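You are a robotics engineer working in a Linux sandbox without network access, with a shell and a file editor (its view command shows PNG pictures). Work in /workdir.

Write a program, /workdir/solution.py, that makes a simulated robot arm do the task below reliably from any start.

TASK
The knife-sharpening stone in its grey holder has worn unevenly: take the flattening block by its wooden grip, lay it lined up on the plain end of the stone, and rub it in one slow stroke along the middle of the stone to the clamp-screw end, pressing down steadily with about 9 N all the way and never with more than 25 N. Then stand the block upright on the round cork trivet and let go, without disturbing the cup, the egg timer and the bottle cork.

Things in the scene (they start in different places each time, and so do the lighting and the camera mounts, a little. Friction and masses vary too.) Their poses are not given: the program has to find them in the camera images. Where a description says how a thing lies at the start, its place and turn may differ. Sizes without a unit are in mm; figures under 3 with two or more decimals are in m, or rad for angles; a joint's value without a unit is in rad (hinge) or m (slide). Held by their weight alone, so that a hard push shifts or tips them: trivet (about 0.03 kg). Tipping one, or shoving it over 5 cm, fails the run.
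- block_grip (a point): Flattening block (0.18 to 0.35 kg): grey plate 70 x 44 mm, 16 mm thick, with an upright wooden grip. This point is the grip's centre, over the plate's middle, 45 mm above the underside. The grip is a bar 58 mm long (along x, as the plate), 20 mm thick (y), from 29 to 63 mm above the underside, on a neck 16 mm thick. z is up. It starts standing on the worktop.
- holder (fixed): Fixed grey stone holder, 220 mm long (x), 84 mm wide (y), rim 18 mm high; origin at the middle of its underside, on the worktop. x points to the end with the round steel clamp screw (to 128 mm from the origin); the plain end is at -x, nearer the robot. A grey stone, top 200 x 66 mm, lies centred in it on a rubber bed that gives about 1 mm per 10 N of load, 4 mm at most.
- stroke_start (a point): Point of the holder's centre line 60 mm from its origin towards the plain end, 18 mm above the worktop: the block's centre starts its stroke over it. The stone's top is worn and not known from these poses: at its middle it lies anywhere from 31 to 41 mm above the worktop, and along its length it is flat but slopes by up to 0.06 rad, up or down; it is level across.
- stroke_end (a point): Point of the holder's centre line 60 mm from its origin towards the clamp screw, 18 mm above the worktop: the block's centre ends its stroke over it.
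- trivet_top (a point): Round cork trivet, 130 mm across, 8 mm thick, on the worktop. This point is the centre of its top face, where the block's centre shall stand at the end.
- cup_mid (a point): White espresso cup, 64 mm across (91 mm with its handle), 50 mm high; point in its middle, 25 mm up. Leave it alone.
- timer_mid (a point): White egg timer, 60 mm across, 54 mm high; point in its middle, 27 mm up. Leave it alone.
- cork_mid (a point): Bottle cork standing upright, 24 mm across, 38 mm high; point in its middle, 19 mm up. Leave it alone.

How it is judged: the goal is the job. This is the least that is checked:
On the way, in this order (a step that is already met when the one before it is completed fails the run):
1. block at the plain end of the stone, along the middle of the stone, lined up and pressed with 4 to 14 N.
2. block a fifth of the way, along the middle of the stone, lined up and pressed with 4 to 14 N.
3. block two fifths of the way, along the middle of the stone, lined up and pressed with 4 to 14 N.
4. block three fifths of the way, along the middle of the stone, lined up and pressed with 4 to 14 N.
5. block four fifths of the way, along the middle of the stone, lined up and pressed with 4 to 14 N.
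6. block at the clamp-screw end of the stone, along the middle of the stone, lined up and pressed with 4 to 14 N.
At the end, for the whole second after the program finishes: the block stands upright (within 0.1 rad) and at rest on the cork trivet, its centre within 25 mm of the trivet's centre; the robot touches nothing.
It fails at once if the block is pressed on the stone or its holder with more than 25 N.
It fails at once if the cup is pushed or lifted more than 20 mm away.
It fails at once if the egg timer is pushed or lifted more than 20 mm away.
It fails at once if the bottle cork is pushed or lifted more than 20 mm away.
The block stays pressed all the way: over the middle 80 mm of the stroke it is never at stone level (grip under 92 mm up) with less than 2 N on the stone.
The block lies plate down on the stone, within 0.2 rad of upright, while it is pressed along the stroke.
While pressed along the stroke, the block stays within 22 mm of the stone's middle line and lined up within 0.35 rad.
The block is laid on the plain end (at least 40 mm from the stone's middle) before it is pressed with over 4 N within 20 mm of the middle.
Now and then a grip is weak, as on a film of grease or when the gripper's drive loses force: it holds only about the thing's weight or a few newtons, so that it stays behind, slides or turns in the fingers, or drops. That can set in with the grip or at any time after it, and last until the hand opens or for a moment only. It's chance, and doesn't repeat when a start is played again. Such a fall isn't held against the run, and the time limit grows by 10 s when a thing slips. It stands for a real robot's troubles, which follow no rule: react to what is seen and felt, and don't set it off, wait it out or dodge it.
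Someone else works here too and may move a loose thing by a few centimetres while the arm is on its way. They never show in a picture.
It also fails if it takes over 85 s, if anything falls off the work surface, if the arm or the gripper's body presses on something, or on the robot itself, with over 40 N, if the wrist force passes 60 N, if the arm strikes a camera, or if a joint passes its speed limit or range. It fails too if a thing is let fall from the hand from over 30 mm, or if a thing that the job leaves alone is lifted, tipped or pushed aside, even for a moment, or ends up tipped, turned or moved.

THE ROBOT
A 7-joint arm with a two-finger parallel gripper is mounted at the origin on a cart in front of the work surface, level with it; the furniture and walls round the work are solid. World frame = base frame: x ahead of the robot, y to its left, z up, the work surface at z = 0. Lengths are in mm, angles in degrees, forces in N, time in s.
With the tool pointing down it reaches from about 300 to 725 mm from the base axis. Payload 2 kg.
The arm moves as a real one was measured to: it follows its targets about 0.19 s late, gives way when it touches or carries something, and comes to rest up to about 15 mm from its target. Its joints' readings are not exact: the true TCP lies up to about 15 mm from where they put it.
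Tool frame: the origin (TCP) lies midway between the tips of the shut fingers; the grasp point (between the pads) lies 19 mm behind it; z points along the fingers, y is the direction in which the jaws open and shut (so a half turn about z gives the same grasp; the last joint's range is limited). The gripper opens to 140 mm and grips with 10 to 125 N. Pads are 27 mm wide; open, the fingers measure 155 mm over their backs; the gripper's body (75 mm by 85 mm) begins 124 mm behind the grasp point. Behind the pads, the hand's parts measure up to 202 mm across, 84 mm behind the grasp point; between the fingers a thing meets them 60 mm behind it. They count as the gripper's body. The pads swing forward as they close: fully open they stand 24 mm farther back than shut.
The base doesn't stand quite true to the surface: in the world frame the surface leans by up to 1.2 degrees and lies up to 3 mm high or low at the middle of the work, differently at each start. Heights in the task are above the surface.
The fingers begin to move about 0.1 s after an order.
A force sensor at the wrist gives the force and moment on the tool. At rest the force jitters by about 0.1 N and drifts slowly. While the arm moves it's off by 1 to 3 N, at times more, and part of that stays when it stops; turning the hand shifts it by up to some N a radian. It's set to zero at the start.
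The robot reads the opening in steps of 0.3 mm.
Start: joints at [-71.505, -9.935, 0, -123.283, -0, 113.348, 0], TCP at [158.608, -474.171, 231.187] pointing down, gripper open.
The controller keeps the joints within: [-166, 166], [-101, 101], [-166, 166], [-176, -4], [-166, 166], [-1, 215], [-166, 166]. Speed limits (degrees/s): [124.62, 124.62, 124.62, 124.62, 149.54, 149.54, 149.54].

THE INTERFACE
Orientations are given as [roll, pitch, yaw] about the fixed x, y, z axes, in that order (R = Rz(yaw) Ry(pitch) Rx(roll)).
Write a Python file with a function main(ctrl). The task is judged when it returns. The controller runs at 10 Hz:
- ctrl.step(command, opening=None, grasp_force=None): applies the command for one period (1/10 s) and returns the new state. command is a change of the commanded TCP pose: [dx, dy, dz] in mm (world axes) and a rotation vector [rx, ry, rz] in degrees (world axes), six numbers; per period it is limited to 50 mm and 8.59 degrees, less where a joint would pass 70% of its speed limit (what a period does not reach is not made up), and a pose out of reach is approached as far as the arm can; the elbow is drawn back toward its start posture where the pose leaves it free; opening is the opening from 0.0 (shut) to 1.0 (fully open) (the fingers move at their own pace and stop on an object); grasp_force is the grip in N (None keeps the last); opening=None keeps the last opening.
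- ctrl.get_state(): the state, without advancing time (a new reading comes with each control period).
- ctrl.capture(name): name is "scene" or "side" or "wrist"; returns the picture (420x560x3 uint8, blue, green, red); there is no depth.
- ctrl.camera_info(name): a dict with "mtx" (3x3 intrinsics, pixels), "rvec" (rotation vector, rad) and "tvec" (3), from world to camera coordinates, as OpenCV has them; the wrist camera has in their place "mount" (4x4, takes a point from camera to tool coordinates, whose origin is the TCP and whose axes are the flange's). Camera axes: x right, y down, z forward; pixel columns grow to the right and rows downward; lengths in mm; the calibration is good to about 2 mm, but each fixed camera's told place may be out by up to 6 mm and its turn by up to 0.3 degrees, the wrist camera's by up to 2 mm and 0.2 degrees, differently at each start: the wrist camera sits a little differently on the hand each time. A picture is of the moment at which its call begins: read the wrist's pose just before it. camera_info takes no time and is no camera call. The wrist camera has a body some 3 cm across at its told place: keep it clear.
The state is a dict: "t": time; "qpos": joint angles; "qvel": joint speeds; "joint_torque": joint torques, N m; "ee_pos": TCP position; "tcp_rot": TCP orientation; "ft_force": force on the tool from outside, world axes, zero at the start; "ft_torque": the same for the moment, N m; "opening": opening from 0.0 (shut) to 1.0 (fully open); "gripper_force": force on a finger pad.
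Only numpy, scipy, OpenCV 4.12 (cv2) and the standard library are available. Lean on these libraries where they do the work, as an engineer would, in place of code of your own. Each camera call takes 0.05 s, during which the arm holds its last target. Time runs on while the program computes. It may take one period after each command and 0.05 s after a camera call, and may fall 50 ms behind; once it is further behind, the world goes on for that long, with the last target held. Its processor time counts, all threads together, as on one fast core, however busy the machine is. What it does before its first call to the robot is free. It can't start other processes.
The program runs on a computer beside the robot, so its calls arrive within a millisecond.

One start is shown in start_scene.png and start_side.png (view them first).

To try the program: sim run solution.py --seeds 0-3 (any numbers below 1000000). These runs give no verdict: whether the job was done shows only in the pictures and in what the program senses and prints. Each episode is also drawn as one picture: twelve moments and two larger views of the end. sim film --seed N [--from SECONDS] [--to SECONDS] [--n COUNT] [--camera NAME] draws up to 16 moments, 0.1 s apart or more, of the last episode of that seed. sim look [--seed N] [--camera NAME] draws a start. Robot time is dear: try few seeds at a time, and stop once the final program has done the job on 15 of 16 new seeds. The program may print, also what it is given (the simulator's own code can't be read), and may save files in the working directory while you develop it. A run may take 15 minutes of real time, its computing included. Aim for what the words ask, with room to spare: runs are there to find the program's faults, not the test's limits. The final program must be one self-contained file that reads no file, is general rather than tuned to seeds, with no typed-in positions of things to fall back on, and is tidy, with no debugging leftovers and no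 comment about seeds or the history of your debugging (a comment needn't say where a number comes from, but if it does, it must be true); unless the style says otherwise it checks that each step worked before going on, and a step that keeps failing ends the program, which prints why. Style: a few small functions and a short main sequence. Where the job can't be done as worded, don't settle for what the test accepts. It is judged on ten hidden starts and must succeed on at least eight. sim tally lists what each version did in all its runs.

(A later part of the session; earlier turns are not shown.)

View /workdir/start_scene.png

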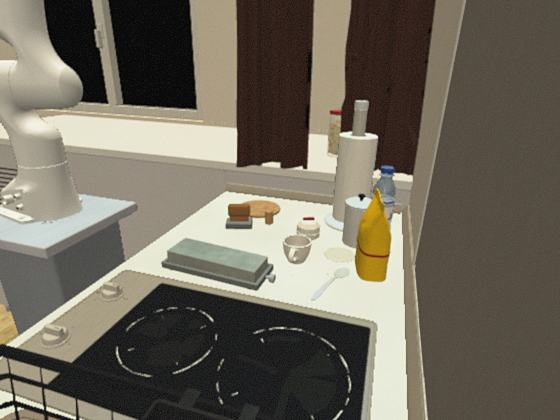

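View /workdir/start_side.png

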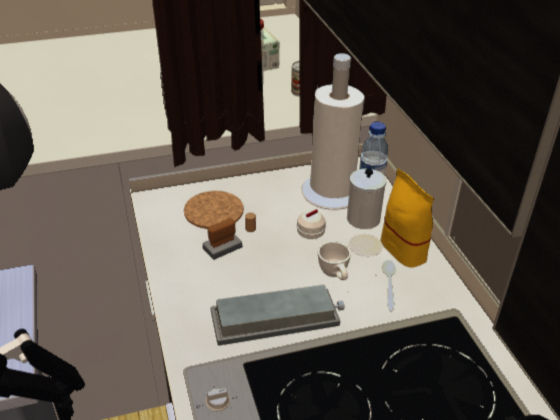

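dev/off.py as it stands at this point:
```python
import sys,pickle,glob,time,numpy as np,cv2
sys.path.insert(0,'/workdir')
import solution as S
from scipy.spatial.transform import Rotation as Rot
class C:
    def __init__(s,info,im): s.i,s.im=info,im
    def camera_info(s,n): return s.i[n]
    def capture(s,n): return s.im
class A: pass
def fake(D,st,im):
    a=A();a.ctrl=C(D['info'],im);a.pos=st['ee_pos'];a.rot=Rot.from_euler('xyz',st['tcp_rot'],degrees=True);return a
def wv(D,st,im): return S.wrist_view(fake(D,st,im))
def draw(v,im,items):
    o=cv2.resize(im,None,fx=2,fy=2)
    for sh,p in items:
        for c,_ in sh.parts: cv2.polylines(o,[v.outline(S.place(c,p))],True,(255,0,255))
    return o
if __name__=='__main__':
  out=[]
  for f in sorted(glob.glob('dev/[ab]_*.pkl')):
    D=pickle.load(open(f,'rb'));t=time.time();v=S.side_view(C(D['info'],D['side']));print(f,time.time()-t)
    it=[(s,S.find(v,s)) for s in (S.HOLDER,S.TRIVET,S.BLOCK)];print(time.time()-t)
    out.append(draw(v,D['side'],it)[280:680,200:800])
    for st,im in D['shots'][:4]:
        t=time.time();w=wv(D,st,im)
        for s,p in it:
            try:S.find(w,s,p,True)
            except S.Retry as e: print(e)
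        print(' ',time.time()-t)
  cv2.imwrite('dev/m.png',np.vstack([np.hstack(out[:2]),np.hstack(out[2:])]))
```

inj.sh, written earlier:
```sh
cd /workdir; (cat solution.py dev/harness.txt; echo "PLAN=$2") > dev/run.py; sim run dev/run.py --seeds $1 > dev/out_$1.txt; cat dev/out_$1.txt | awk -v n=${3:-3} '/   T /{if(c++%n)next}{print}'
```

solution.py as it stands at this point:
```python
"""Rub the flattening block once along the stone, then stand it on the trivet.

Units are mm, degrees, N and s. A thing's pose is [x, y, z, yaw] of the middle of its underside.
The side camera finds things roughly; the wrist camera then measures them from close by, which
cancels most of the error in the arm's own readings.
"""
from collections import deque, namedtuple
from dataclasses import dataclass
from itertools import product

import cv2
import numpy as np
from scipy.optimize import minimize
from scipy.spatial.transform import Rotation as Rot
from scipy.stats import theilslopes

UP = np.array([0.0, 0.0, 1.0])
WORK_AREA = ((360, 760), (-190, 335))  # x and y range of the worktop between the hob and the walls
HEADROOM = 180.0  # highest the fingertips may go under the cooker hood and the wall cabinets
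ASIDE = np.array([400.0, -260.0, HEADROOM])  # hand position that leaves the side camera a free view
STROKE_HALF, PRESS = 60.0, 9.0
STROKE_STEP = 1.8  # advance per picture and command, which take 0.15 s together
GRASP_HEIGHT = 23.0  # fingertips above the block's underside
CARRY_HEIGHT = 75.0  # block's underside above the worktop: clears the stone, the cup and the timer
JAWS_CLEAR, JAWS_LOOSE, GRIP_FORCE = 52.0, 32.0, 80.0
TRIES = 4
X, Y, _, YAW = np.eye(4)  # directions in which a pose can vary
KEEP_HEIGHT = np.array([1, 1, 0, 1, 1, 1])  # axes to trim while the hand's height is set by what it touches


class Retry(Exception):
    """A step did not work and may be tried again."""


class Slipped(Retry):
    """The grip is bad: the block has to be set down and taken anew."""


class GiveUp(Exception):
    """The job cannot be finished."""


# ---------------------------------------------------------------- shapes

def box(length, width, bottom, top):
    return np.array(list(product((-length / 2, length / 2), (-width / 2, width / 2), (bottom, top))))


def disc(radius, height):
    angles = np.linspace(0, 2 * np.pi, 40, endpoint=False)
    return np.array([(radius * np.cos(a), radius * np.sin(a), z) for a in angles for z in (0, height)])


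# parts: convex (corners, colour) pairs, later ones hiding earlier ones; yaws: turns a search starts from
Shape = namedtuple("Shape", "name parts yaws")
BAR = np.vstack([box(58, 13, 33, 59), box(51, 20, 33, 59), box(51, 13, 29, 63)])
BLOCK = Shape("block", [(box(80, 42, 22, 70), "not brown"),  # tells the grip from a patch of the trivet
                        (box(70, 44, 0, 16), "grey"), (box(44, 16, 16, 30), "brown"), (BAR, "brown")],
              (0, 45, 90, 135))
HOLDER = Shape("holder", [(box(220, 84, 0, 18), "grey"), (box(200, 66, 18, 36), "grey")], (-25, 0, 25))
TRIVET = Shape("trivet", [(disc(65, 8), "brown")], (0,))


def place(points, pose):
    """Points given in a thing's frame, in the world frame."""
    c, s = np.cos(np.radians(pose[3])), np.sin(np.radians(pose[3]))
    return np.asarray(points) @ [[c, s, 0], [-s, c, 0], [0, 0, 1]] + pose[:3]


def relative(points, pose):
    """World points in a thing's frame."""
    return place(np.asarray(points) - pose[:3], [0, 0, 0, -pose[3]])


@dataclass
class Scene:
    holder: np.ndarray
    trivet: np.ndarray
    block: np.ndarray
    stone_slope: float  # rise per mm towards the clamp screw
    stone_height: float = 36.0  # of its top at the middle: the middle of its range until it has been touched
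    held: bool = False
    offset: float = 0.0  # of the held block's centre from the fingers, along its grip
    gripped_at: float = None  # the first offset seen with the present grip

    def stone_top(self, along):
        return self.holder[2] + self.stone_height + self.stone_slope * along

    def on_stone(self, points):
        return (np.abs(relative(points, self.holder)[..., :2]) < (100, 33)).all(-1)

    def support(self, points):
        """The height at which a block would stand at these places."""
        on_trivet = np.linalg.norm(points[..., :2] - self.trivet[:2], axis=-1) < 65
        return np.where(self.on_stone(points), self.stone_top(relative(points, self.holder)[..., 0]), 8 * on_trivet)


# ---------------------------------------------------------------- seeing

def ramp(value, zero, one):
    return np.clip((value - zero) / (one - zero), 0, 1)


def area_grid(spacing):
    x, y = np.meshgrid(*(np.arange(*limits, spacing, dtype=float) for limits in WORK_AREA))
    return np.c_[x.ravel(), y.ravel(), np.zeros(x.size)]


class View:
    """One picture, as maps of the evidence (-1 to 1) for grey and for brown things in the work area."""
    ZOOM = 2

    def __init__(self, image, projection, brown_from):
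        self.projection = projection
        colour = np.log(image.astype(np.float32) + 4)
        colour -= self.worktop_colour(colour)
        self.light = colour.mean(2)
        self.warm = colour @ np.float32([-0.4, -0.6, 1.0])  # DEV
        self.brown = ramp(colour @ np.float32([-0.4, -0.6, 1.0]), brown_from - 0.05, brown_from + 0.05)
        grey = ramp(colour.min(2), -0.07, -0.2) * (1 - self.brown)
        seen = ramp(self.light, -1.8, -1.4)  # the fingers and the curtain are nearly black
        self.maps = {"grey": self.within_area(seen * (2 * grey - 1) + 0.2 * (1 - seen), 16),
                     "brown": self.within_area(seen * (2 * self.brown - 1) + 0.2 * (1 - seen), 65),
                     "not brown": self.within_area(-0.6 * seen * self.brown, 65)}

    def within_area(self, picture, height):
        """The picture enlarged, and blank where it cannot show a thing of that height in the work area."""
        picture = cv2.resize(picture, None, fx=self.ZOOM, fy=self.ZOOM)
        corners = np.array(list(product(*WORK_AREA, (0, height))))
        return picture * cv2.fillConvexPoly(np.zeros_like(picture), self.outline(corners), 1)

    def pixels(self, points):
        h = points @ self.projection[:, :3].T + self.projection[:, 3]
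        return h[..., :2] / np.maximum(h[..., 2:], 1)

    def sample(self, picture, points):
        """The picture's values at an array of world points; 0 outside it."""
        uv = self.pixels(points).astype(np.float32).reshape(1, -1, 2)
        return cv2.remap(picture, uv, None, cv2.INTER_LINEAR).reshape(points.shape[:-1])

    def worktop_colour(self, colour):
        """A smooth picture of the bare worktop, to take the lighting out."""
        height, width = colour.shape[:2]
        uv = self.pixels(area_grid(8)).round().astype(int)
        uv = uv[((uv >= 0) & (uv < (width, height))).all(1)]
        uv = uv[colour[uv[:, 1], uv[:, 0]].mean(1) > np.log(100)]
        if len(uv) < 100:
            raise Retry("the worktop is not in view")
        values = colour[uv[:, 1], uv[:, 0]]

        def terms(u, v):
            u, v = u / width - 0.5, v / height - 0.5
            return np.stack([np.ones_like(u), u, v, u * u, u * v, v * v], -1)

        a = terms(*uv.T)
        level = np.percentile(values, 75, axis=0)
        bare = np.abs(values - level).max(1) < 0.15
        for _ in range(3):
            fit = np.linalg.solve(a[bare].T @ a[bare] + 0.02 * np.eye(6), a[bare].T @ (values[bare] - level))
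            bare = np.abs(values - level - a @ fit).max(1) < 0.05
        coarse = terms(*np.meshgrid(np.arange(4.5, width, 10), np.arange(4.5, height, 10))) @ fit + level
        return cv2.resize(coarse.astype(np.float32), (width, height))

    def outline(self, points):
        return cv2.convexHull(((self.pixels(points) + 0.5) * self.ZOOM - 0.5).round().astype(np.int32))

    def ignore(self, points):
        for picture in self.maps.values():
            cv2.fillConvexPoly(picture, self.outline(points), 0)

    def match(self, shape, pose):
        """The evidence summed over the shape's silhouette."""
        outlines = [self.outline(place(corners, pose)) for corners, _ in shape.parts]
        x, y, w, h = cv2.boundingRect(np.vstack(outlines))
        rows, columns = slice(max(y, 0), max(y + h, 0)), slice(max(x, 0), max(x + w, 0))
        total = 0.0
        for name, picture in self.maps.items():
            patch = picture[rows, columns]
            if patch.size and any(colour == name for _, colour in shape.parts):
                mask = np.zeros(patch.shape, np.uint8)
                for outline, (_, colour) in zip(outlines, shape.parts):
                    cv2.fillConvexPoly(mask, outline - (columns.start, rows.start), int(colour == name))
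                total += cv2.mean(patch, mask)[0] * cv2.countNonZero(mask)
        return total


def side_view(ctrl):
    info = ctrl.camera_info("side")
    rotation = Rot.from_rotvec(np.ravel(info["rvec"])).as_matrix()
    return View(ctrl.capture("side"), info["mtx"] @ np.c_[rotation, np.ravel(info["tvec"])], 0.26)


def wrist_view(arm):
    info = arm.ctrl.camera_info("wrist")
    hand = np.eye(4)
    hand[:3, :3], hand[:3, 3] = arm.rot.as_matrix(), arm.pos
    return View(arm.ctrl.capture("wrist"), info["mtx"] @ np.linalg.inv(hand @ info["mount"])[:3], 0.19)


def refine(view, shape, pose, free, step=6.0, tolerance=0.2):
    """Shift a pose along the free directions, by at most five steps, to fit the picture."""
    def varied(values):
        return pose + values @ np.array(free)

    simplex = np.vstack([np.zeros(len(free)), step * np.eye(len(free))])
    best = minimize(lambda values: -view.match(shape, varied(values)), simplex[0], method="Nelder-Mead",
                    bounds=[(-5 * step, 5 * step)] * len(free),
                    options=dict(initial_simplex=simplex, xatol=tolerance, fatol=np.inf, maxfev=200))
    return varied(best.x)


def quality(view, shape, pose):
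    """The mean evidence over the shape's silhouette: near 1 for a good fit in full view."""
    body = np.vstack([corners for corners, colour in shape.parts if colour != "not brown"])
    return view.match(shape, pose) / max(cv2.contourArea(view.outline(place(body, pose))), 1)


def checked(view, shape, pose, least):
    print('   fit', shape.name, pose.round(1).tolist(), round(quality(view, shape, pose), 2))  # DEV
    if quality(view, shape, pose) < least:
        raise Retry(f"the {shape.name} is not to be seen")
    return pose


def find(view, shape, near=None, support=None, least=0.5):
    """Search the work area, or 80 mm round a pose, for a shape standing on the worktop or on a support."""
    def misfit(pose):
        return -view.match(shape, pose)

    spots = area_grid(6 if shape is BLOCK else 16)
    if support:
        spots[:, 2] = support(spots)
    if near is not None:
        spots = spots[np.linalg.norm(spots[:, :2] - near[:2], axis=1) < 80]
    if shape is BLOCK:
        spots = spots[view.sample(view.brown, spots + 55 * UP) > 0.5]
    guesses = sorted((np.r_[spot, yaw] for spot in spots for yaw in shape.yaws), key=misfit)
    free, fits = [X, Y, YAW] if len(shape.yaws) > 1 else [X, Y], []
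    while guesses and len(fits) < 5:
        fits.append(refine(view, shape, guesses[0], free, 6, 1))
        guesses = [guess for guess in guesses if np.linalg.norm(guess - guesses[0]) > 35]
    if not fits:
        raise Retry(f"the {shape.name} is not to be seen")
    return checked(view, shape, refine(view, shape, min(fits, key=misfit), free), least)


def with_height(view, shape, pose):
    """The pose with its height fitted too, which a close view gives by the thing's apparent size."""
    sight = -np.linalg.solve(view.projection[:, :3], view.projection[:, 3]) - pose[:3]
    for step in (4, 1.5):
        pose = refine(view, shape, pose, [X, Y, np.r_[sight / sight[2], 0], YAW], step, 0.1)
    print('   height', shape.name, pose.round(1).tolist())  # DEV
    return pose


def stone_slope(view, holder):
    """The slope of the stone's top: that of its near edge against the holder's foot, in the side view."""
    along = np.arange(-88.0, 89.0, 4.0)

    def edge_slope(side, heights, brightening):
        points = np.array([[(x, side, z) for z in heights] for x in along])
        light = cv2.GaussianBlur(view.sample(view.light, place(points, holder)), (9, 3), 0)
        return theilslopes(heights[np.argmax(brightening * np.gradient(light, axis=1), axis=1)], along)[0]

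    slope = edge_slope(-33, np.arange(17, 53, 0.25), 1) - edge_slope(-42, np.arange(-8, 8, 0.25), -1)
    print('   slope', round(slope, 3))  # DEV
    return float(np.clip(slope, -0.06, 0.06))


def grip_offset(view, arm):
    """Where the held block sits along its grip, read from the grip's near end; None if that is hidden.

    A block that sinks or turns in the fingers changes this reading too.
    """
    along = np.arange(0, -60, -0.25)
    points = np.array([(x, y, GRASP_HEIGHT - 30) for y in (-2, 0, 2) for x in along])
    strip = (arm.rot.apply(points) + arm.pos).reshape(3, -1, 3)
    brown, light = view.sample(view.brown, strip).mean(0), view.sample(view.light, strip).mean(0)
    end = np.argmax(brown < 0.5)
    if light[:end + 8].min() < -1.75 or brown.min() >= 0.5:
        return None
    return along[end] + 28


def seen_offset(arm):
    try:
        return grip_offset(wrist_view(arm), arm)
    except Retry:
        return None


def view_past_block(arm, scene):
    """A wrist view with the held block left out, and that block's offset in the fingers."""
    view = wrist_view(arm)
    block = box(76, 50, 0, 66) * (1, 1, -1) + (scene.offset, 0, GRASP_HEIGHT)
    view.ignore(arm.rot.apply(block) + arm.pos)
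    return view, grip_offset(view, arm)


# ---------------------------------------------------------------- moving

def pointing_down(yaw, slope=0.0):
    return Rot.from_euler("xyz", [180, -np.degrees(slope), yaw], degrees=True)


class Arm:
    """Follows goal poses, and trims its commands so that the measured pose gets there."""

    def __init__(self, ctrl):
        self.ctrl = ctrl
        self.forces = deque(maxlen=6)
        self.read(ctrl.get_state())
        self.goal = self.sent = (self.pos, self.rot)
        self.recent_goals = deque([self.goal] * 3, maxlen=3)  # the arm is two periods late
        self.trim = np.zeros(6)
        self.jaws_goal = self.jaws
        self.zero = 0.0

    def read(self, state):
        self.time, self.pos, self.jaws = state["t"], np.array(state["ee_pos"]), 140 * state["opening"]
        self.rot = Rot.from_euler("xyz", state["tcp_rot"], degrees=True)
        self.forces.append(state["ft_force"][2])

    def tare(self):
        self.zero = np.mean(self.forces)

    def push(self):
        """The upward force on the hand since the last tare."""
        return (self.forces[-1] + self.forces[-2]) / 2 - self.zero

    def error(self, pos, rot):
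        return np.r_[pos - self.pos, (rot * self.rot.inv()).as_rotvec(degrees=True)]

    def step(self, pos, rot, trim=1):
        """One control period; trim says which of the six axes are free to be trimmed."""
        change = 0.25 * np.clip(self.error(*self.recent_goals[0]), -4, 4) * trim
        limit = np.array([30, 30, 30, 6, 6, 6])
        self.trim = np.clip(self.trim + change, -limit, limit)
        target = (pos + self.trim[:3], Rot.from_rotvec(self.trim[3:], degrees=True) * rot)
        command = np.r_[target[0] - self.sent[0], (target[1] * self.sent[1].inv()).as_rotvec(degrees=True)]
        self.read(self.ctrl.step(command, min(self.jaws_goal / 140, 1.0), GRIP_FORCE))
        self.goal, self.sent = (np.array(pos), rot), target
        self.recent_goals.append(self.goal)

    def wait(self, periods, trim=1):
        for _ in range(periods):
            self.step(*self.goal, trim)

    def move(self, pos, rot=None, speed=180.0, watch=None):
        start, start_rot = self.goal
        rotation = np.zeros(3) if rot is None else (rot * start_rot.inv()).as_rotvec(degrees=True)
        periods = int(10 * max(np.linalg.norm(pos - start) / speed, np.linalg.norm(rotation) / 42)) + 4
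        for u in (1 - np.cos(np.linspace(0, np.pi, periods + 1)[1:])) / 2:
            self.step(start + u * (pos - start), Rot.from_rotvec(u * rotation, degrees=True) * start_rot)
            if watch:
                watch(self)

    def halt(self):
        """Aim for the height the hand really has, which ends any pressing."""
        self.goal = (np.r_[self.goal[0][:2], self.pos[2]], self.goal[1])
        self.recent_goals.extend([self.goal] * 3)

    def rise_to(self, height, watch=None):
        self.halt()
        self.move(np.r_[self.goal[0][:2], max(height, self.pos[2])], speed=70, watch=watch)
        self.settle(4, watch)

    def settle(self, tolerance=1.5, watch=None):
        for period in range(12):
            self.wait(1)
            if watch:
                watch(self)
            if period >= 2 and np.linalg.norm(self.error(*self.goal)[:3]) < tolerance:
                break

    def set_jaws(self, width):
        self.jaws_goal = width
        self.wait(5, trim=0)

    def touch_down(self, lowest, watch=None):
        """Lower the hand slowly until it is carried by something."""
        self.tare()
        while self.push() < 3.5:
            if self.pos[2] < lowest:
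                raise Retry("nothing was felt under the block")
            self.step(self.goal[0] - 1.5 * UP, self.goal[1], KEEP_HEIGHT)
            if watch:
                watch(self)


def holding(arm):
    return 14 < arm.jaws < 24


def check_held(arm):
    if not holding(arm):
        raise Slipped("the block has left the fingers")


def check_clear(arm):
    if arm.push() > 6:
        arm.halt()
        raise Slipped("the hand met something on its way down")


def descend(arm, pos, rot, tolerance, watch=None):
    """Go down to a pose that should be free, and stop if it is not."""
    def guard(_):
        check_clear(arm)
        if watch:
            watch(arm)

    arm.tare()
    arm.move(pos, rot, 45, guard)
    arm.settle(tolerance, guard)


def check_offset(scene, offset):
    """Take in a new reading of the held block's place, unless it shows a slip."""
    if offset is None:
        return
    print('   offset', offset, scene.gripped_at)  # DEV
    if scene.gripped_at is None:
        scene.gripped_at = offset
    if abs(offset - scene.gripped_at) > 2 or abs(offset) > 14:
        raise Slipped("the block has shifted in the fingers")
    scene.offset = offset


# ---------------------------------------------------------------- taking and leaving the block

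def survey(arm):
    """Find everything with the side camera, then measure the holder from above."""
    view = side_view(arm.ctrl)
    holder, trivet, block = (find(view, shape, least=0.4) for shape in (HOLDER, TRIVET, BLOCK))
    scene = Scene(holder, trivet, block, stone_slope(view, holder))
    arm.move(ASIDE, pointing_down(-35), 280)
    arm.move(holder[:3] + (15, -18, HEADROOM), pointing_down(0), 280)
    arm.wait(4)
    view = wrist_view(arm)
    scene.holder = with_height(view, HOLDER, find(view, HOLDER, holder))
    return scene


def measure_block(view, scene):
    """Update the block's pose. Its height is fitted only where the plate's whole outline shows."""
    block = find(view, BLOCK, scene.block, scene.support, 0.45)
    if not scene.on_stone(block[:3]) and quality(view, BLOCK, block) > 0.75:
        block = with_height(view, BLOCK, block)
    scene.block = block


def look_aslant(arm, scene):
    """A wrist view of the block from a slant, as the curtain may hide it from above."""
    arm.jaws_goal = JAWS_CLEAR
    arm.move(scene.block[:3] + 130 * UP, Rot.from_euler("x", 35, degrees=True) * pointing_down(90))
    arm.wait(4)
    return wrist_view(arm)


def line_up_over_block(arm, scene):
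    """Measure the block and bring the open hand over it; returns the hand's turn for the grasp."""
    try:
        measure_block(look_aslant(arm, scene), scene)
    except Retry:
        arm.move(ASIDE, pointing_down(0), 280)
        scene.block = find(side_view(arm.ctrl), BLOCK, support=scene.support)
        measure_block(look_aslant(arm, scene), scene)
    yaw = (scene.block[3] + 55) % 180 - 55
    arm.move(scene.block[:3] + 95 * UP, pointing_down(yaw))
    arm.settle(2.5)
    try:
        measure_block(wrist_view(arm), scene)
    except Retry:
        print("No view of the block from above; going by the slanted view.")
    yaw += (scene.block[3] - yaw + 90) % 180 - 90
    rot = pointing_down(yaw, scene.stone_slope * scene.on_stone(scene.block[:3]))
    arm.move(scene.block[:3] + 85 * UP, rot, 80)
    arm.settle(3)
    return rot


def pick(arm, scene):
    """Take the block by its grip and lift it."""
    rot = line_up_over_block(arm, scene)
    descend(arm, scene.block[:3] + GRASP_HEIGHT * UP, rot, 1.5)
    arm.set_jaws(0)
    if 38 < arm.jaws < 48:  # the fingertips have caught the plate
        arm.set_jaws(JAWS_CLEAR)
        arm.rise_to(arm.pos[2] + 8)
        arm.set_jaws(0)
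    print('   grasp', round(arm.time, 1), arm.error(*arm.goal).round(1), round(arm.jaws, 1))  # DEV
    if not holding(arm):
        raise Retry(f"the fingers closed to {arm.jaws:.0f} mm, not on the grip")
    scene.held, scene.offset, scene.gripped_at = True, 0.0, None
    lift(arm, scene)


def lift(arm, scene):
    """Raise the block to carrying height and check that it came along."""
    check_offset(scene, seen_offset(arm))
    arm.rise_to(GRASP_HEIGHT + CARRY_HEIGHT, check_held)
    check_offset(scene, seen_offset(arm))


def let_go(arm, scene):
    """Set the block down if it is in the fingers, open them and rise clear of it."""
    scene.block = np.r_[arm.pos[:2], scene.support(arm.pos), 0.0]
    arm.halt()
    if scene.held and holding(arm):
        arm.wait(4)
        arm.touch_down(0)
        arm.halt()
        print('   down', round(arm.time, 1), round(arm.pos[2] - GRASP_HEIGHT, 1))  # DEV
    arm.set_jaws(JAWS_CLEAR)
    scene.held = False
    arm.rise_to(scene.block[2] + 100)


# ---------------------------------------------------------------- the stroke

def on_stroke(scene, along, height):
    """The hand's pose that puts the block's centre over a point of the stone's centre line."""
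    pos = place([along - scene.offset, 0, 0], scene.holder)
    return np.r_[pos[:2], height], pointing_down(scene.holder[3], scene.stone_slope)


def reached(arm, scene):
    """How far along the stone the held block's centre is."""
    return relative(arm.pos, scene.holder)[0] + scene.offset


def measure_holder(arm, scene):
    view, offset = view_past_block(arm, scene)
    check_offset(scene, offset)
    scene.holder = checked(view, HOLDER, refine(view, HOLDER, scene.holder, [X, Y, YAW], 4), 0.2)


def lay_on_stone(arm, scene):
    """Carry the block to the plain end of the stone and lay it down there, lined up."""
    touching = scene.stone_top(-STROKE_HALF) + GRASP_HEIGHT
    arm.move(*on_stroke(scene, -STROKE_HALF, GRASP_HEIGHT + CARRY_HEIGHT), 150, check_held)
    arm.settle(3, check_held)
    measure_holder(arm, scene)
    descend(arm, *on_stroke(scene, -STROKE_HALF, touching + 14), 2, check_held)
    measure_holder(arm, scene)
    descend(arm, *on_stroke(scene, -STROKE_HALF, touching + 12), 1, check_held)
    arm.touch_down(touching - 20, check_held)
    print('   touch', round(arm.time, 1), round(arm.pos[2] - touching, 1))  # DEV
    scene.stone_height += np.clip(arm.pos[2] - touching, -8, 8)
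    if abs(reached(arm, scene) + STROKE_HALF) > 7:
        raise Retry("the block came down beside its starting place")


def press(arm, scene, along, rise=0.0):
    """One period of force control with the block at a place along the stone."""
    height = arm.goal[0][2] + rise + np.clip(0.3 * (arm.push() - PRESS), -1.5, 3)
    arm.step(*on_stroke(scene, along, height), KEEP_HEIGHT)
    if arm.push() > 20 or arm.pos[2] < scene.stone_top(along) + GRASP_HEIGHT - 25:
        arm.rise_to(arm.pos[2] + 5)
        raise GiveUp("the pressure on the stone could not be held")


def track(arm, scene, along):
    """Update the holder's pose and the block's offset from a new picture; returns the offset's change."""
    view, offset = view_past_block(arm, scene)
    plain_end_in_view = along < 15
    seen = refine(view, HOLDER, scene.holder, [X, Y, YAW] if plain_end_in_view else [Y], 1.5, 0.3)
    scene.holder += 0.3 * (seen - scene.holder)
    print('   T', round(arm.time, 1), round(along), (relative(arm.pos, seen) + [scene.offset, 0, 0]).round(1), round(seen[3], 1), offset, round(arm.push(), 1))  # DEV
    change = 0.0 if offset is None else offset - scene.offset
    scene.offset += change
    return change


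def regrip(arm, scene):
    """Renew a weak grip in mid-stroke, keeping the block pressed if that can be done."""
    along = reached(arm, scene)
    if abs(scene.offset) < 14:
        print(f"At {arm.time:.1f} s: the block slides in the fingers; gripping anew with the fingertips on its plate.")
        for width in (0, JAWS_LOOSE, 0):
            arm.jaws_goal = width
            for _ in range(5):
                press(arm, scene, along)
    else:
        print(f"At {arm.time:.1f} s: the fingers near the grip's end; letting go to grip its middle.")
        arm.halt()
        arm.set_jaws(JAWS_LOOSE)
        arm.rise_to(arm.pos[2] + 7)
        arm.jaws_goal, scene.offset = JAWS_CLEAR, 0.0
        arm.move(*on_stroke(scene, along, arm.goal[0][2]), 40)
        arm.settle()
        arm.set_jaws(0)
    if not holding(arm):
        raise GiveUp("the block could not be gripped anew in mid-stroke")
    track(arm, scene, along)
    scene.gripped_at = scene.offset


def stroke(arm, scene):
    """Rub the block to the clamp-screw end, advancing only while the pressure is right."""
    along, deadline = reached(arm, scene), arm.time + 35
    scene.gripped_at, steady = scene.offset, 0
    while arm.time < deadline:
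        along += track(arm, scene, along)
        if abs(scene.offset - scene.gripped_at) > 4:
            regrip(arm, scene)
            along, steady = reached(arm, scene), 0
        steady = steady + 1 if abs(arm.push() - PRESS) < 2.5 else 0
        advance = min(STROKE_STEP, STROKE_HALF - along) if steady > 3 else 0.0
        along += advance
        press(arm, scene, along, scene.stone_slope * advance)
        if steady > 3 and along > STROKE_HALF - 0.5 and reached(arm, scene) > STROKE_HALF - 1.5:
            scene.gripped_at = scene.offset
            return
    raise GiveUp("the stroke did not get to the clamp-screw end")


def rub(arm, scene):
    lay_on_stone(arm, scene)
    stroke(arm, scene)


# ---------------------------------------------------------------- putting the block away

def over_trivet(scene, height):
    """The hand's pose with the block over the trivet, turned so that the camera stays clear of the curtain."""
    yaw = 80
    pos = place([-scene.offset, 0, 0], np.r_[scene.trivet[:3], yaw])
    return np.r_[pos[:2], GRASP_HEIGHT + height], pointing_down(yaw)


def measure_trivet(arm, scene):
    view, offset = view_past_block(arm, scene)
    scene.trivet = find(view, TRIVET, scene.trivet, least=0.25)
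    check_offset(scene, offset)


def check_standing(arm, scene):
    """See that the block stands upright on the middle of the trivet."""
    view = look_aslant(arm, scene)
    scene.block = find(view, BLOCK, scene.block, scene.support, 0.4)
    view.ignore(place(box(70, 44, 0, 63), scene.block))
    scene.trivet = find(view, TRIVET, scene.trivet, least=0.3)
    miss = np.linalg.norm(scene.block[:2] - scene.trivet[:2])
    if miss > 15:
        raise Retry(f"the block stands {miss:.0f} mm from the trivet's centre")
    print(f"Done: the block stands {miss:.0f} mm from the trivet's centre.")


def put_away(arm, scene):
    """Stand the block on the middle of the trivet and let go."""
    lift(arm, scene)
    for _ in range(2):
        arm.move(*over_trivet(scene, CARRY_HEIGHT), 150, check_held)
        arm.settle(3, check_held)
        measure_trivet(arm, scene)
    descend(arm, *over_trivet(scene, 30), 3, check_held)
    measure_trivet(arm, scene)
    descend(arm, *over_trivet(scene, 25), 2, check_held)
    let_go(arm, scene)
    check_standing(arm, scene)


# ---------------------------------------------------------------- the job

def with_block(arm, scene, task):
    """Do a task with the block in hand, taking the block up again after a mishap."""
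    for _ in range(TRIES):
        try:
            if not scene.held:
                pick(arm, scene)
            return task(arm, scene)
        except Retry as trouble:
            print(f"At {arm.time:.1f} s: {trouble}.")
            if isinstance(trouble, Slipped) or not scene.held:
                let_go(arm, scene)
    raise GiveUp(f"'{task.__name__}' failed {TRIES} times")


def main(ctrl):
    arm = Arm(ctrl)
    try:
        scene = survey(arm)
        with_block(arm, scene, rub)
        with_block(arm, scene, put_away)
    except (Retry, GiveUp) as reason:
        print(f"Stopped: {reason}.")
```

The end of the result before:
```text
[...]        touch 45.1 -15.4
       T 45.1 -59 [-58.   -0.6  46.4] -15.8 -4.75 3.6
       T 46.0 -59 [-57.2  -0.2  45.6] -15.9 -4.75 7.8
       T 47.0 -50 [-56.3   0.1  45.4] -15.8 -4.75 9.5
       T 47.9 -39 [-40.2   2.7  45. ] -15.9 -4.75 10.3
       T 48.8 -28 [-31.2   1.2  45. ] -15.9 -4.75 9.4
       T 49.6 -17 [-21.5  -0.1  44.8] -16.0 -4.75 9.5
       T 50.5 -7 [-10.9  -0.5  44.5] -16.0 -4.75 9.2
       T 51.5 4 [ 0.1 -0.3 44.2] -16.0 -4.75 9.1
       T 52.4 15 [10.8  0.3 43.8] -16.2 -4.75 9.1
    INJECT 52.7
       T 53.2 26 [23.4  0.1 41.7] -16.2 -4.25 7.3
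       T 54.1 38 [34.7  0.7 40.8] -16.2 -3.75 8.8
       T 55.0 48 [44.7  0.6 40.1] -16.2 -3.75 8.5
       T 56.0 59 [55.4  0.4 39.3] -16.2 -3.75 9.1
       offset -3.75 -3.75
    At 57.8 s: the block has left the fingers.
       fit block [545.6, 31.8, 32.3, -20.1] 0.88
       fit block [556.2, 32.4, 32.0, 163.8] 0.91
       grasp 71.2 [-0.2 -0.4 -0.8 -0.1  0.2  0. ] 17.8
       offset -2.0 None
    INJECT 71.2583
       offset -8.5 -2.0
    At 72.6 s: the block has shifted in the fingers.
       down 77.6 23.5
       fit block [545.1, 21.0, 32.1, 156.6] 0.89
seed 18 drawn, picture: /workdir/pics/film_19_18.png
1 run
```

```bash
cd /workdir; sed -i "s/s.shots.append((n,st,im))/s.shots.append((n,st,im)) if len(s.shots)<12 or st['t']-s.shots[-1][1]['t']>0.8 else 0/" dev/harness.txt; rm -f dev/r_56445.pkl; sim film --seed 18 --from 12.5 --to 18 --n 12 --camera wrist;  sim film --seed 18 --from 12.5 --to 18 --n 12 --camera scene
```

```text
picture: /workdir/pics/part_0_18.png
picture: /workdir/pics/part_1_18.png
```

View /workdir/pics/part_0_18.png

View /workdir/pics/part_1_18.png

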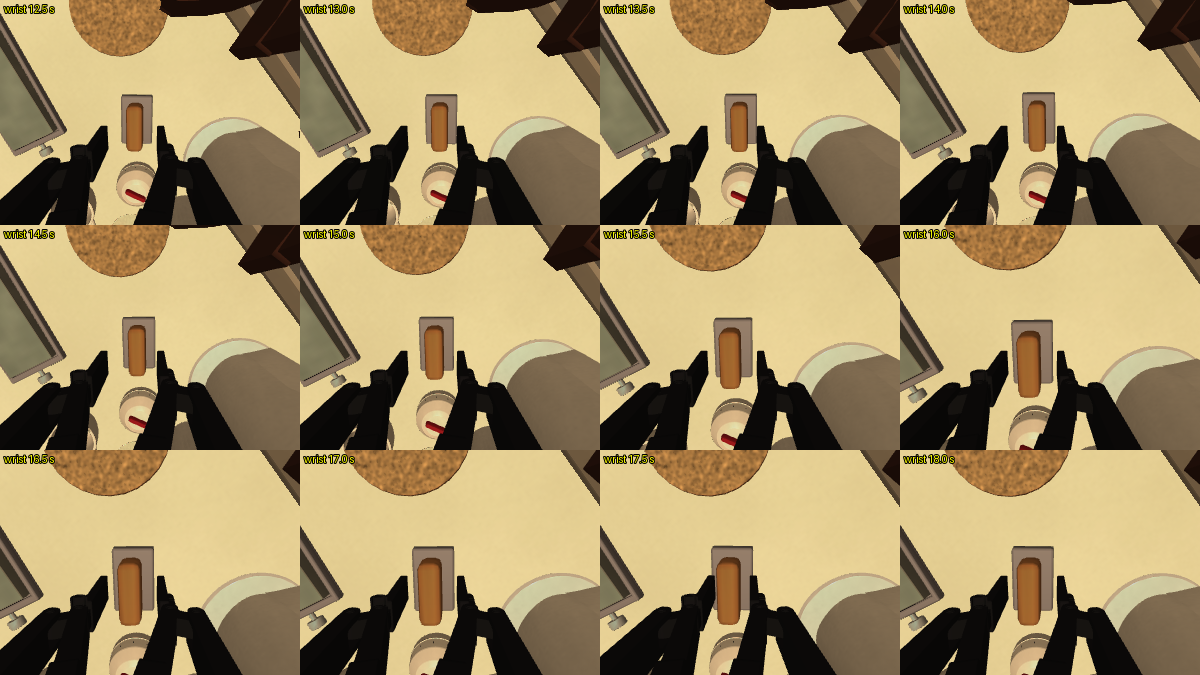

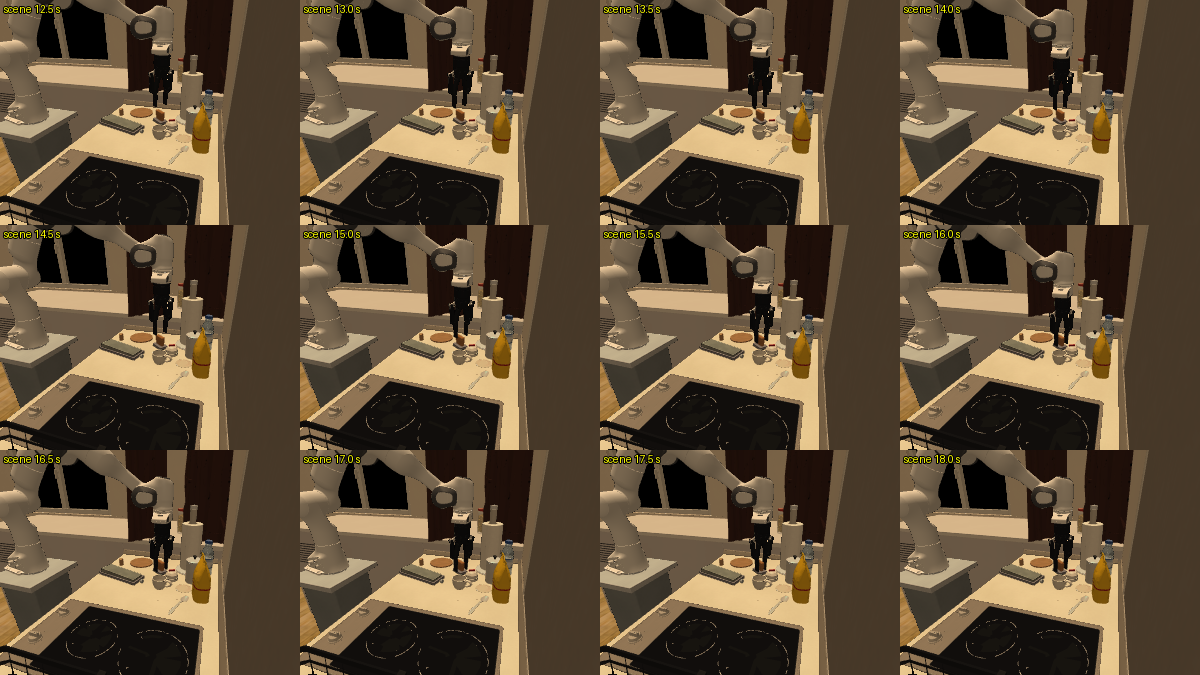

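```bash
cd /workdir; ls -la dev/*.pkl | awk '{print $5,$9}'; cat > dev/o6.py <<'E'
from off import *
import io,contextlib
np.set_printoptions(precision=1,suppress=True,linewidth=200)
for f in sorted(glob.glob('dev/r_*.pkl')):
    try: D=pickle.load(open(f,'rb'))
    except Exception: continue
    print(f)
    for k in (2,3,4):
        n,st,im=D['shots'][k]
        if st['opening']<.3: continue
        try:
          with contextlib.redirect_stdout(io.StringIO()):
            w=wv(D,st,im);p=S.find(w,S.BLOCK,np.r_[st['ee_pos'],0],least=.6);q=S.with_height(w,S.BLOCK,p)
        except S.Retry: continue
        sight=-np.linalg.solve(w.projection[:,:3],w.projection[:,3])-p[:3];d=np.r_[sight/sight[2],0]
        sc=np.array([w.match(S.BLOCK,S.refine(w,S.BLOCK,p+d*z,[S.X,S.Y,S.YAW],1,.05)) for z in range(-12,13,2)])
        print(' ',k,st['ee_pos'],q,((sc/sc.max()-1)*1000).round().astype(int))
E
OMP_NUM_THREADS=1 python3 dev/o6.py
```

```text
4310700 dev/a_57763.pkl
4310700 dev/a_58248.pkl
4310700 dev/a_58518.pkl
7177945 dev/b_59215.pkl
64510880 dev/r_57326.pkl
63831329 dev/r_57477.pkl
10815790 dev/r_57762.pkl
65215245 dev/r_58072.pkl
64520560 dev/r_58833.pkl
64519350 dev/r_58850.pkl
63810750 dev/r_58900.pkl
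66633050 dev/r_58909.pkl
10823050 dev/r_59258.pkl
65226740 dev/r_59615.pkl
4346260 dev/up.pkl
dev/r_57326.pkl
  2 [664.9 144.1 134.6] [659.5 123.    1.1 102.5] [-62 -49 -34 -27 -14 -10   0  -2  -6 -16 -30 -44 -57]
  3 [659.5 122.1  94.3] [666.3 124.9   0.5 103.7] [-53 -37 -29 -16  -5  -3  -1   0  -9 -14 -32 -49 -68]
dev/r_57477.pkl
  2 [426.8 159.1 133.1] [427.5 155.   -4.9  -2.1] [ -33  -18   -9    0   -3   -9  -21  -33  -50  -65  -82  -97 -117]
  3 [430.7 156.8  89.8] [440.6 152.9  -8.9  -2.5] [  -2   -3    0   -9  -14  -28  -39  -55  -76  -93 -114 -137 -156]
dev/r_57762.pkl
  2 [476.2 116.4 134.4] [476.9 105.4  -1.  122.7] [-54 -40 -28 -15  -8   0  -3 -10 -25 -41 -58 -72 -93]
  3 [477.4 104.8  88.7] [483.  107.2   0.8 122.8] [-47 -30 -21 -10  -4   0  -1  -4 -14 -31 -45 -69 -89]
  4 [483.  108.   18.8] [482.4 110.1   0.6 123.1] [ -99  -74  -55  -32  -16   -5    0   -2  -14  -31  -55  -83 -113]
dev/r_58072.pkl
  2 [486.8  65.3 134.5] [498.6  55.    1.8  92.2] [-60 -48 -38 -26 -17  -6   0   0  -1  -1 -13 -20 -30]
  3 [495.9  54.3  95.5] [507.3  58.    0.3  93.2] [-56 -39 -28 -18 -10  -3   0   0  -1  -6 -20 -38 -57]
dev/r_58833.pkl
  2 [588.1 263.3 134.9] [572.2 246.4   0.3 129.5] [-63 -51 -36 -20 -12  -4   0  -5 -13 -25 -39 -56 -78]
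dev/r_58850.pkl
  2 [467.7 226.1 134.4] [448.6 190.8   0.1  51.8] [-72 -56 -42 -27 -17  -5   0  -4  -7 -18 -26 -41 -57]
  3 [450.4 192.5  93.9] [459.1 191.5   1.5  51.7] [-65 -53 -42 -30 -15 -11  -7   0  -6 -20 -33 -48 -64]
dev/r_58900.pkl
  2 [571.9 266.6 134.6] [571.7 265.2  -0.1  68.1] [-47 -32 -19 -10  -3   0  -2  -5 -17 -29 -44 -62 -76]
  3 [574.7 266.4  93.8] [579.9 265.1  -0.2  66.7] [-51 -36 -22 -12  -8  -3   0  -6 -18 -27 -38 -60 -78]
dev/r_58909.pkl
  2 [658.7 267.5 135.3] [660.3 253.8   0.2 149.6] [-78 -62 -43 -32 -17  -5   0  -2  -7 -21 -33 -47 -66]
  3 [664.1 254.7  93.7] [666.3 251.4   0.1 148.7] [-41 -27 -14  -1  -4   0   0  -4 -11 -20 -32 -41 -43]
dev/r_59258.pkl
  2 [529.7 266.6 133.4] [537.3 280.9   2.1  14.6] [-79 -59 -49 -32 -21 -10  -1   0  -3 -11 -20 -30 -41]
dev/r_59615.pkl
  2 [563.4 244.8 134.8] [565.1 249.4  -2.1   7.8] [-60 -41 -20 -13  -2   0  -3 -12 -25 -35 -48 -62 -81]
  3 [569.  250.9  91.2] [576.6 246.8  -5.5   5.4] [ -9  -6   0  -3  -8 -11 -15 -20 -29 -37 -43 -56 -66]
```

```bash
cd /workdir; rm dev/r_57326.pkl dev/r_57477.pkl dev/r_58072.pkl dev/r_588*.pkl dev/r_589*.pkl dev/r_59615.pkl; python3 - <<'E'
s=open('solution.py').read()
a=s.index("def line_up_over_block");b=s.index("    arm.set_jaws(0)\n    if 38")
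s=s[:a]+'''def grasp_turn(arm, scene):
    """Of the hand's turns that fit the grip and suit the wrist, the one nearest to its present turn."""
    present = arm.goal[1].as_euler("xyz", degrees=True)[2]
    yaws = [yaw for yaw in scene.block[3] + 180 * np.arange(-2, 3) if -60 < yaw < 135]
    yaw = min(yaws, key=lambda yaw: abs(yaw - present))
    return pointing_down(yaw, scene.stone_slope * scene.on_stone(scene.block[:3]))


def sight_block(arm, scene):
    """Find the block near where it should be: from above, else from a slant, else with the side camera."""
    arm.jaws_goal = JAWS_CLEAR
    if scene.block[1] < CURTAIN_NEAR:
        arm.move(np.r_[scene.block[:2], LOOK_HEIGHT], grasp_turn(arm, scene))
        arm.wait(3)
        with suppress(Retry):
            return measure_block(wrist_view(arm), scene)
    with suppress(Retry):
        return measure_block(look_aslant(arm, scene), scene)
    arm.move(np.r_[arm.pos[:2], HEADROOM])
    arm.move(ASIDE, pointing_down(0), 280)
    scene.block = find(side_view(arm.ctrl), BLOCK, support=scene.support)
    return measure_block(look_aslant(arm, scene), scene)


def line_up_over_block(arm, scene):
    """Bring the open hand just over the grip, and follow the block if it has been moved."""
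    for _ in range(3):
        arm.move(scene.block[:3] + 88 * UP, grasp_turn(arm, scene))
        arm.settle(2.5)
        try:
            measure_block(wrist_view(arm), scene)
        except Retry:
            print("No view of the block from above; going by the last one.")
            return
        if np.linalg.norm(scene.block[:2] - arm.pos[:2]) < 6:
            return


def pick(arm, scene):
    """Take the block by its grip and lift it."""
    sight_block(arm, scene)
    line_up_over_block(arm, scene)
    descend(arm, scene.block[:3] + GRASP_HEIGHT * UP, grasp_turn(arm, scene), 1.5)
'''+s[b:]
s=s.replace("    if 38 < arm.jaws < 48:","    if 24 < arm.jaws < 48:")
s=s.replace("from dataclasses","from contextlib import suppress\nfrom dataclasses")
s=s.replace("GRASP_HEIGHT = 23.0  # fingertips above the block's underside","LOOK_HEIGHT = 145.0  # fingertips pass over the block even where it stands on the stone\nCURTAIN_NEAR = 190.0  # y beyond which the curtain can come between the wrist camera and the worktop\nGRASP_HEIGHT = 27.0  # fingertips above the block's underside")
s=s.replace("""    arm.jaws_goal = JAWS_CLEAR
    arm.move(scene.block[:3] + 130 * UP, Rot""","""    arm.move(np.r_[scene.block[:2], LOOK_HEIGHT - 5], Rot""").replace("LOOK_HEIGHT - 5","LOOK_HEIGHT").replace("LOOK_HEIGHT = 145.0","LOOK_HEIGHT = 140.0")
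s=s.replace("scene.support(arm.pos), 0.0]","scene.support(arm.pos), arm.rot.as_euler(\"xyz\", degrees=True)[2]]")
s=s.replace("""    arm.rise_to(scene.block[2] + 100)""","""    arm.rise_to(LOOK_HEIGHT)""")
s=s.replace("speed=70, watch=watch)\n        self.settle(4, watch)","speed=90, watch=watch)\n        self.settle(6, watch)")
s=s.replace("touching - 20,","touching - 30,").replace("scene.stone_height += np.clip(arm.pos[2] - touching, -8, 8)","scene.stone_height += arm.pos[2] - touching")
open('solution.py','w').write(s)
E
cp solution.py /tmp/s.py
F="('stroke',lambda l,s:l['stroke']['along']>-10 and 'regrip' not in l and not setattr(l['stroke']['scene'],'gripped_at',20),1)"
sh dev/inj.sh 18 "[$F]" 3
sed -i 's/if abs(scene.offset) < 14:/if abs(scene.offset) < 0:/' solution.py; sh dev/inj.sh 19 "[$F]" 3; cp /tmp/s.py solution.py
```

```text
seed 18: ran (49.11 s, 1.21 s of it while the program computed)
  peaks (forces smoothed over 0.04 s; joint_speed as a share of its limit): {'wrist_N': 9.57, 'joint_speed': 0.51}; upsets: ['block was moved 35 mm at 4.9 s']
  printed:
    key 57038
       fit holder [490.6, 65.3, 0.0, -14.6] 0.87
       fit trivet [525.5, 254.2, 0.0, 0.0] 0.9
       fit block [627.8, 156.0, 0.0, 137.2] 0.79
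       slope -0.046
       fit holder [498.8, 45.8, 0.0, -16.4] 1.0
       height holder [499.2, 45.7, 6.1, -16.1]
       fit block [669.8, 146.0, 0.0, 137.3] 0.86
       height block [669.8, 146.2, 1.0, 137.5]
       fit block [668.6, 148.8, 0.0, 137.6] 0.94
       height block [668.5, 148.9, 0.9, 137.7]
       grasp 10.0 [-0.7 -0.2 -1.  -0.1  0.1  0. ] 18.0
       offset -3.25 None
       offset -3.25 -3.25
       offset -3.5 -3.25
       fit holder [499.2, 47.1, 6.1, -16.0] 0.33
       offset -3.5 -3.25
       fit holder [498.7, 47.9, 6.1, -15.9] 0.34
       touch 20.1 -15.8
       T 20.1 -59 [-58.2  -0.6  49.9] -15.9 -3.5 4.2
       T 20.5 -59 [-57.5  -0.6  49.5] -16.0 -3.5 6.7
       T 21.0 -59 [-57.6  -0.5  49.3] -15.9 -3.5 8.0
       T 21.4 -53 [-57.5  -0.5  49.1] -16.0 -3.25 9.3
       T 21.9 -48 [-55.    0.3  49. ] -16.0 -3.5 9.5
       T 22.3 -43 [-46.9   3.3  48.9] -16.0 -3.5 9.3
       T 22.8 -37 [-38.5   3.9  48.7] -16.2 -3.25 10.0
       T 23.2 -31 [-33.6   2.9  48.7] -16.0 -3.25 9.2
       T 23.7 -26 [-29.5   1.4  48.7] -15.9 -3.5 9.7
       T 24.1 -21 [-24.8  -0.1  48.7] -16.0 -3.5 9.3
       T 24.6 -16 [-19.8  -0.7  48.6] -15.9 -3.5 9.0
       T 25.0 -10 [-14.7  -0.8  48.4] -16.1 -3.5 9.0
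    INJECT 25.0833
    At 25.2 s: the block slides in the fingers; gripping anew with the fingertips on its plate.
       T 26.9 -8 [-8.  -0.2 43.5] -16.0 -2.25 10.4
       T 27.3 -6 [-8.2 -0.5 43.5] -15.9 -2.25 9.7
       T 27.8 -1 [-8.1 -0.4 43.5] -16.2 -2.25 9.6
       T 28.2 4 [-7.4 -0.1 43.9] -16.0 -2.5 8.0
       T 28.7 9 [-0.2  1.3 43.6] -16.0 -2.75 7.9
       T 29.1 15 [ 9.8  1.5 43.3] -15.9 -2.75 8.7
       T 29.6 20 [17.2  1.3 43. ] -16.0 -2.75 8.8
       T 30.0 26 [22.6  1.1 42.7] -16.0 -2.75 8.8
       T 30.5 31 [27.4  0.8 42.5] -16.0 -2.75 8.9
       T 30.9 36 [32.4  0.3 42.2] -16.0 -2.75 9.1
       T 31.4 42 [37.8 -0.2 42.1] -16.0 -2.75 9.1
       T 31.8 47 [43.5 -0.4 41.9] -16.0 -2.75 9.1
       T 32.3 53 [49.2 -0.3 41.7] -16.0 -2.75 9.0
       T 32.7 58 [54.6 -0.3 41.5] -16.0 -2.75 8.4
       offset -2.75 -2.75
       offset -2.5 -2.75
       fit trivet [536.7, 237.5, 0.0, 0.0] 0.58
       offset -2.25 -2.75
       fit trivet [536.7, 237.9, 0.0, 0.0] 0.48
       offset -2.25 -2.75
       fit trivet [535.6, 239.6, 0.0, 0.0] 0.5
       offset -2.25 -2.75
       down 43.4 4.3
       fit block [528.9, 236.4, 8.0, 80.4] 0.79
       fit trivet [527.3, 238.3, 0.0, 0.0] 0.64
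    Done: the block stands 2 mm from the trivet's centre.
seed 18 drawn, picture: /workdir/pics/film_20_18.png
1 run
seed 19: ran (49.78 s, 1.07 s of it while the program computed)
  peaks (forces smoothed over 0.04 s; joint_speed as a share of its limit): {'wrist_N': 9.55, 'joint_speed': 0.43}
  printed:
    key 57681
       fit holder [616.7, -51.0, 0.0, -14.5] 0.95
       fit trivet [625.9, 236.5, 0.0, 0.0] 0.86
       fit block [514.5, 134.2, 0.0, 37.3] 0.71
       slope -0.028
       fit holder [621.6, -67.7, 0.0, -17.3] 1.0
       height holder [621.4, -67.9, 3.0, -17.2]
       fit block [524.2, 127.1, 0.0, 31.9] 0.87
       height block [526.0, 127.9, -7.2, 32.0]
       fit block [523.4, 129.5, 0.0, 32.1] 0.89
       height block [524.5, 130.1, -4.1, 32.1]
       grasp 10.1 [-1.5  0.3 -0.5  0.2  0.2 -0. ] 18.0
       offset 0.75 None
       offset 0.5 0.75
       offset 0.0 0.75
       fit holder [620.8, -65.9, 3.0, -17.0] 0.33
       offset 0.0 0.75
       fit holder [620.7, -65.2, 3.0, -16.9] 0.31
       touch 18.7 -8.7
       T 18.7 -59 [-59.3  -0.8  56. ] -16.8 0.0 4.0
       T 19.2 -59 [-58.6  -0.7  55.6] -16.8 0.0 6.3
       T 19.6 -59 [-58.8  -0.8  55.4] -16.9 0.0 7.9
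       T 20.1 -56 [-58.8  -0.8  55.3] -16.9 0.0 8.6
       T 20.5 -50 [-56.3  -0.2  55.2] -16.8 0.0 9.1
       T 21.0 -45 [-46.7   0.9  54.9] -17.0 0.0 9.7
       T 21.4 -40 [-41.2   1.1  55. ] -17.0 0.0 9.5
       T 21.9 -34 [-36.6   0.9  55.1] -16.9 0.0 9.1
       T 22.3 -29 [-31.5   0.6  55.2] -17.0 0.0 8.9
       T 22.8 -23 [-26.8   0.2  55.2] -16.9 0.0 9.3
       T 23.2 -18 [-21.6  -0.   55.1] -16.9 0.0 9.2
       T 23.7 -13 [-16.3  -0.5  55.1] -16.8 0.0 8.9
    INJECT 23.875
    At 24.0 s: the fingers near the grip's end; letting go to grip its middle.
       T 26.4 -13 [-16.8  -0.8  67.7] -16.6 1.0 2.3
       T 26.9 -16 [-16.8  -0.6  67.5] -16.8 1.0 3.7
       T 27.3 -16 [-16.9  -0.5  67.2] -17.0 1.0 6.0
       T 27.8 -16 [-16.8  -0.5  67. ] -16.9 1.0 7.5
       T 28.2 -12 [-16.4  -0.3  66.9] -17.0 1.25 8.3
       T 28.7 -7 [-17.   -0.5  66.9] -16.8 1.0 8.3
       T 29.1 -1 [-13.8  -1.   66.9] -16.9 1.0 7.2
       T 29.6 4 [-3.6 -1.7 66.7] -17.1 1.0 8.8
       T 30.0 10 [ 5.4 -1.3 66.7] -16.7 1.0 8.8
       T 30.5 15 [12.1 -0.3 66.6] -16.9 1.0 8.7
       T 30.9 20 [17.8  0.1 66.6] -16.9 1.0 9.3
       T 31.4 26 [22.7  0.2 66.5] -16.9 1.0 9.2
       T 31.8 31 [27.7 -0.1 66.5] -16.9 1.0 9.0
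       T 32.3 37 [33.1 -0.4 66.4] -16.9 1.0 9.2
       T 32.7 42 [38.3 -0.4 66.4] -16.9 1.0 9.0
       T 33.2 47 [43.8 -0.4 66.4] -16.9 1.0 8.8
       T 33.6 53 [49.3 -0.8 66.3] -16.9 1.0 9.5
       T 34.1 58 [54.6 -0.6 66.3] -16.9 1.0 9.1
       offset 1.0 1.0
       offset 1.0 1.0
       fit trivet [634.8, 224.5, 0.0, 0.0] 0.5
       offset 1.0 1.0
       fit trivet [635.0, 224.8, 0.0, 0.0] 0.43
       offset 1.0 1.0
       fit trivet [633.9, 226.4, 0.0, 0.0] 0.42
       offset 1.0 1.0
       down 44.3 20.7
       fit block [628.2, 227.8, 8.0, 80.6] 0.81
       fit trivet [626.2, 226.0, 0.0, 0.0] 0.65
    Done: the block stands 3 mm from the trivet's centre.
seed 19 drawn, picture: /workdir/pics/film_21_19.png
1 run
```

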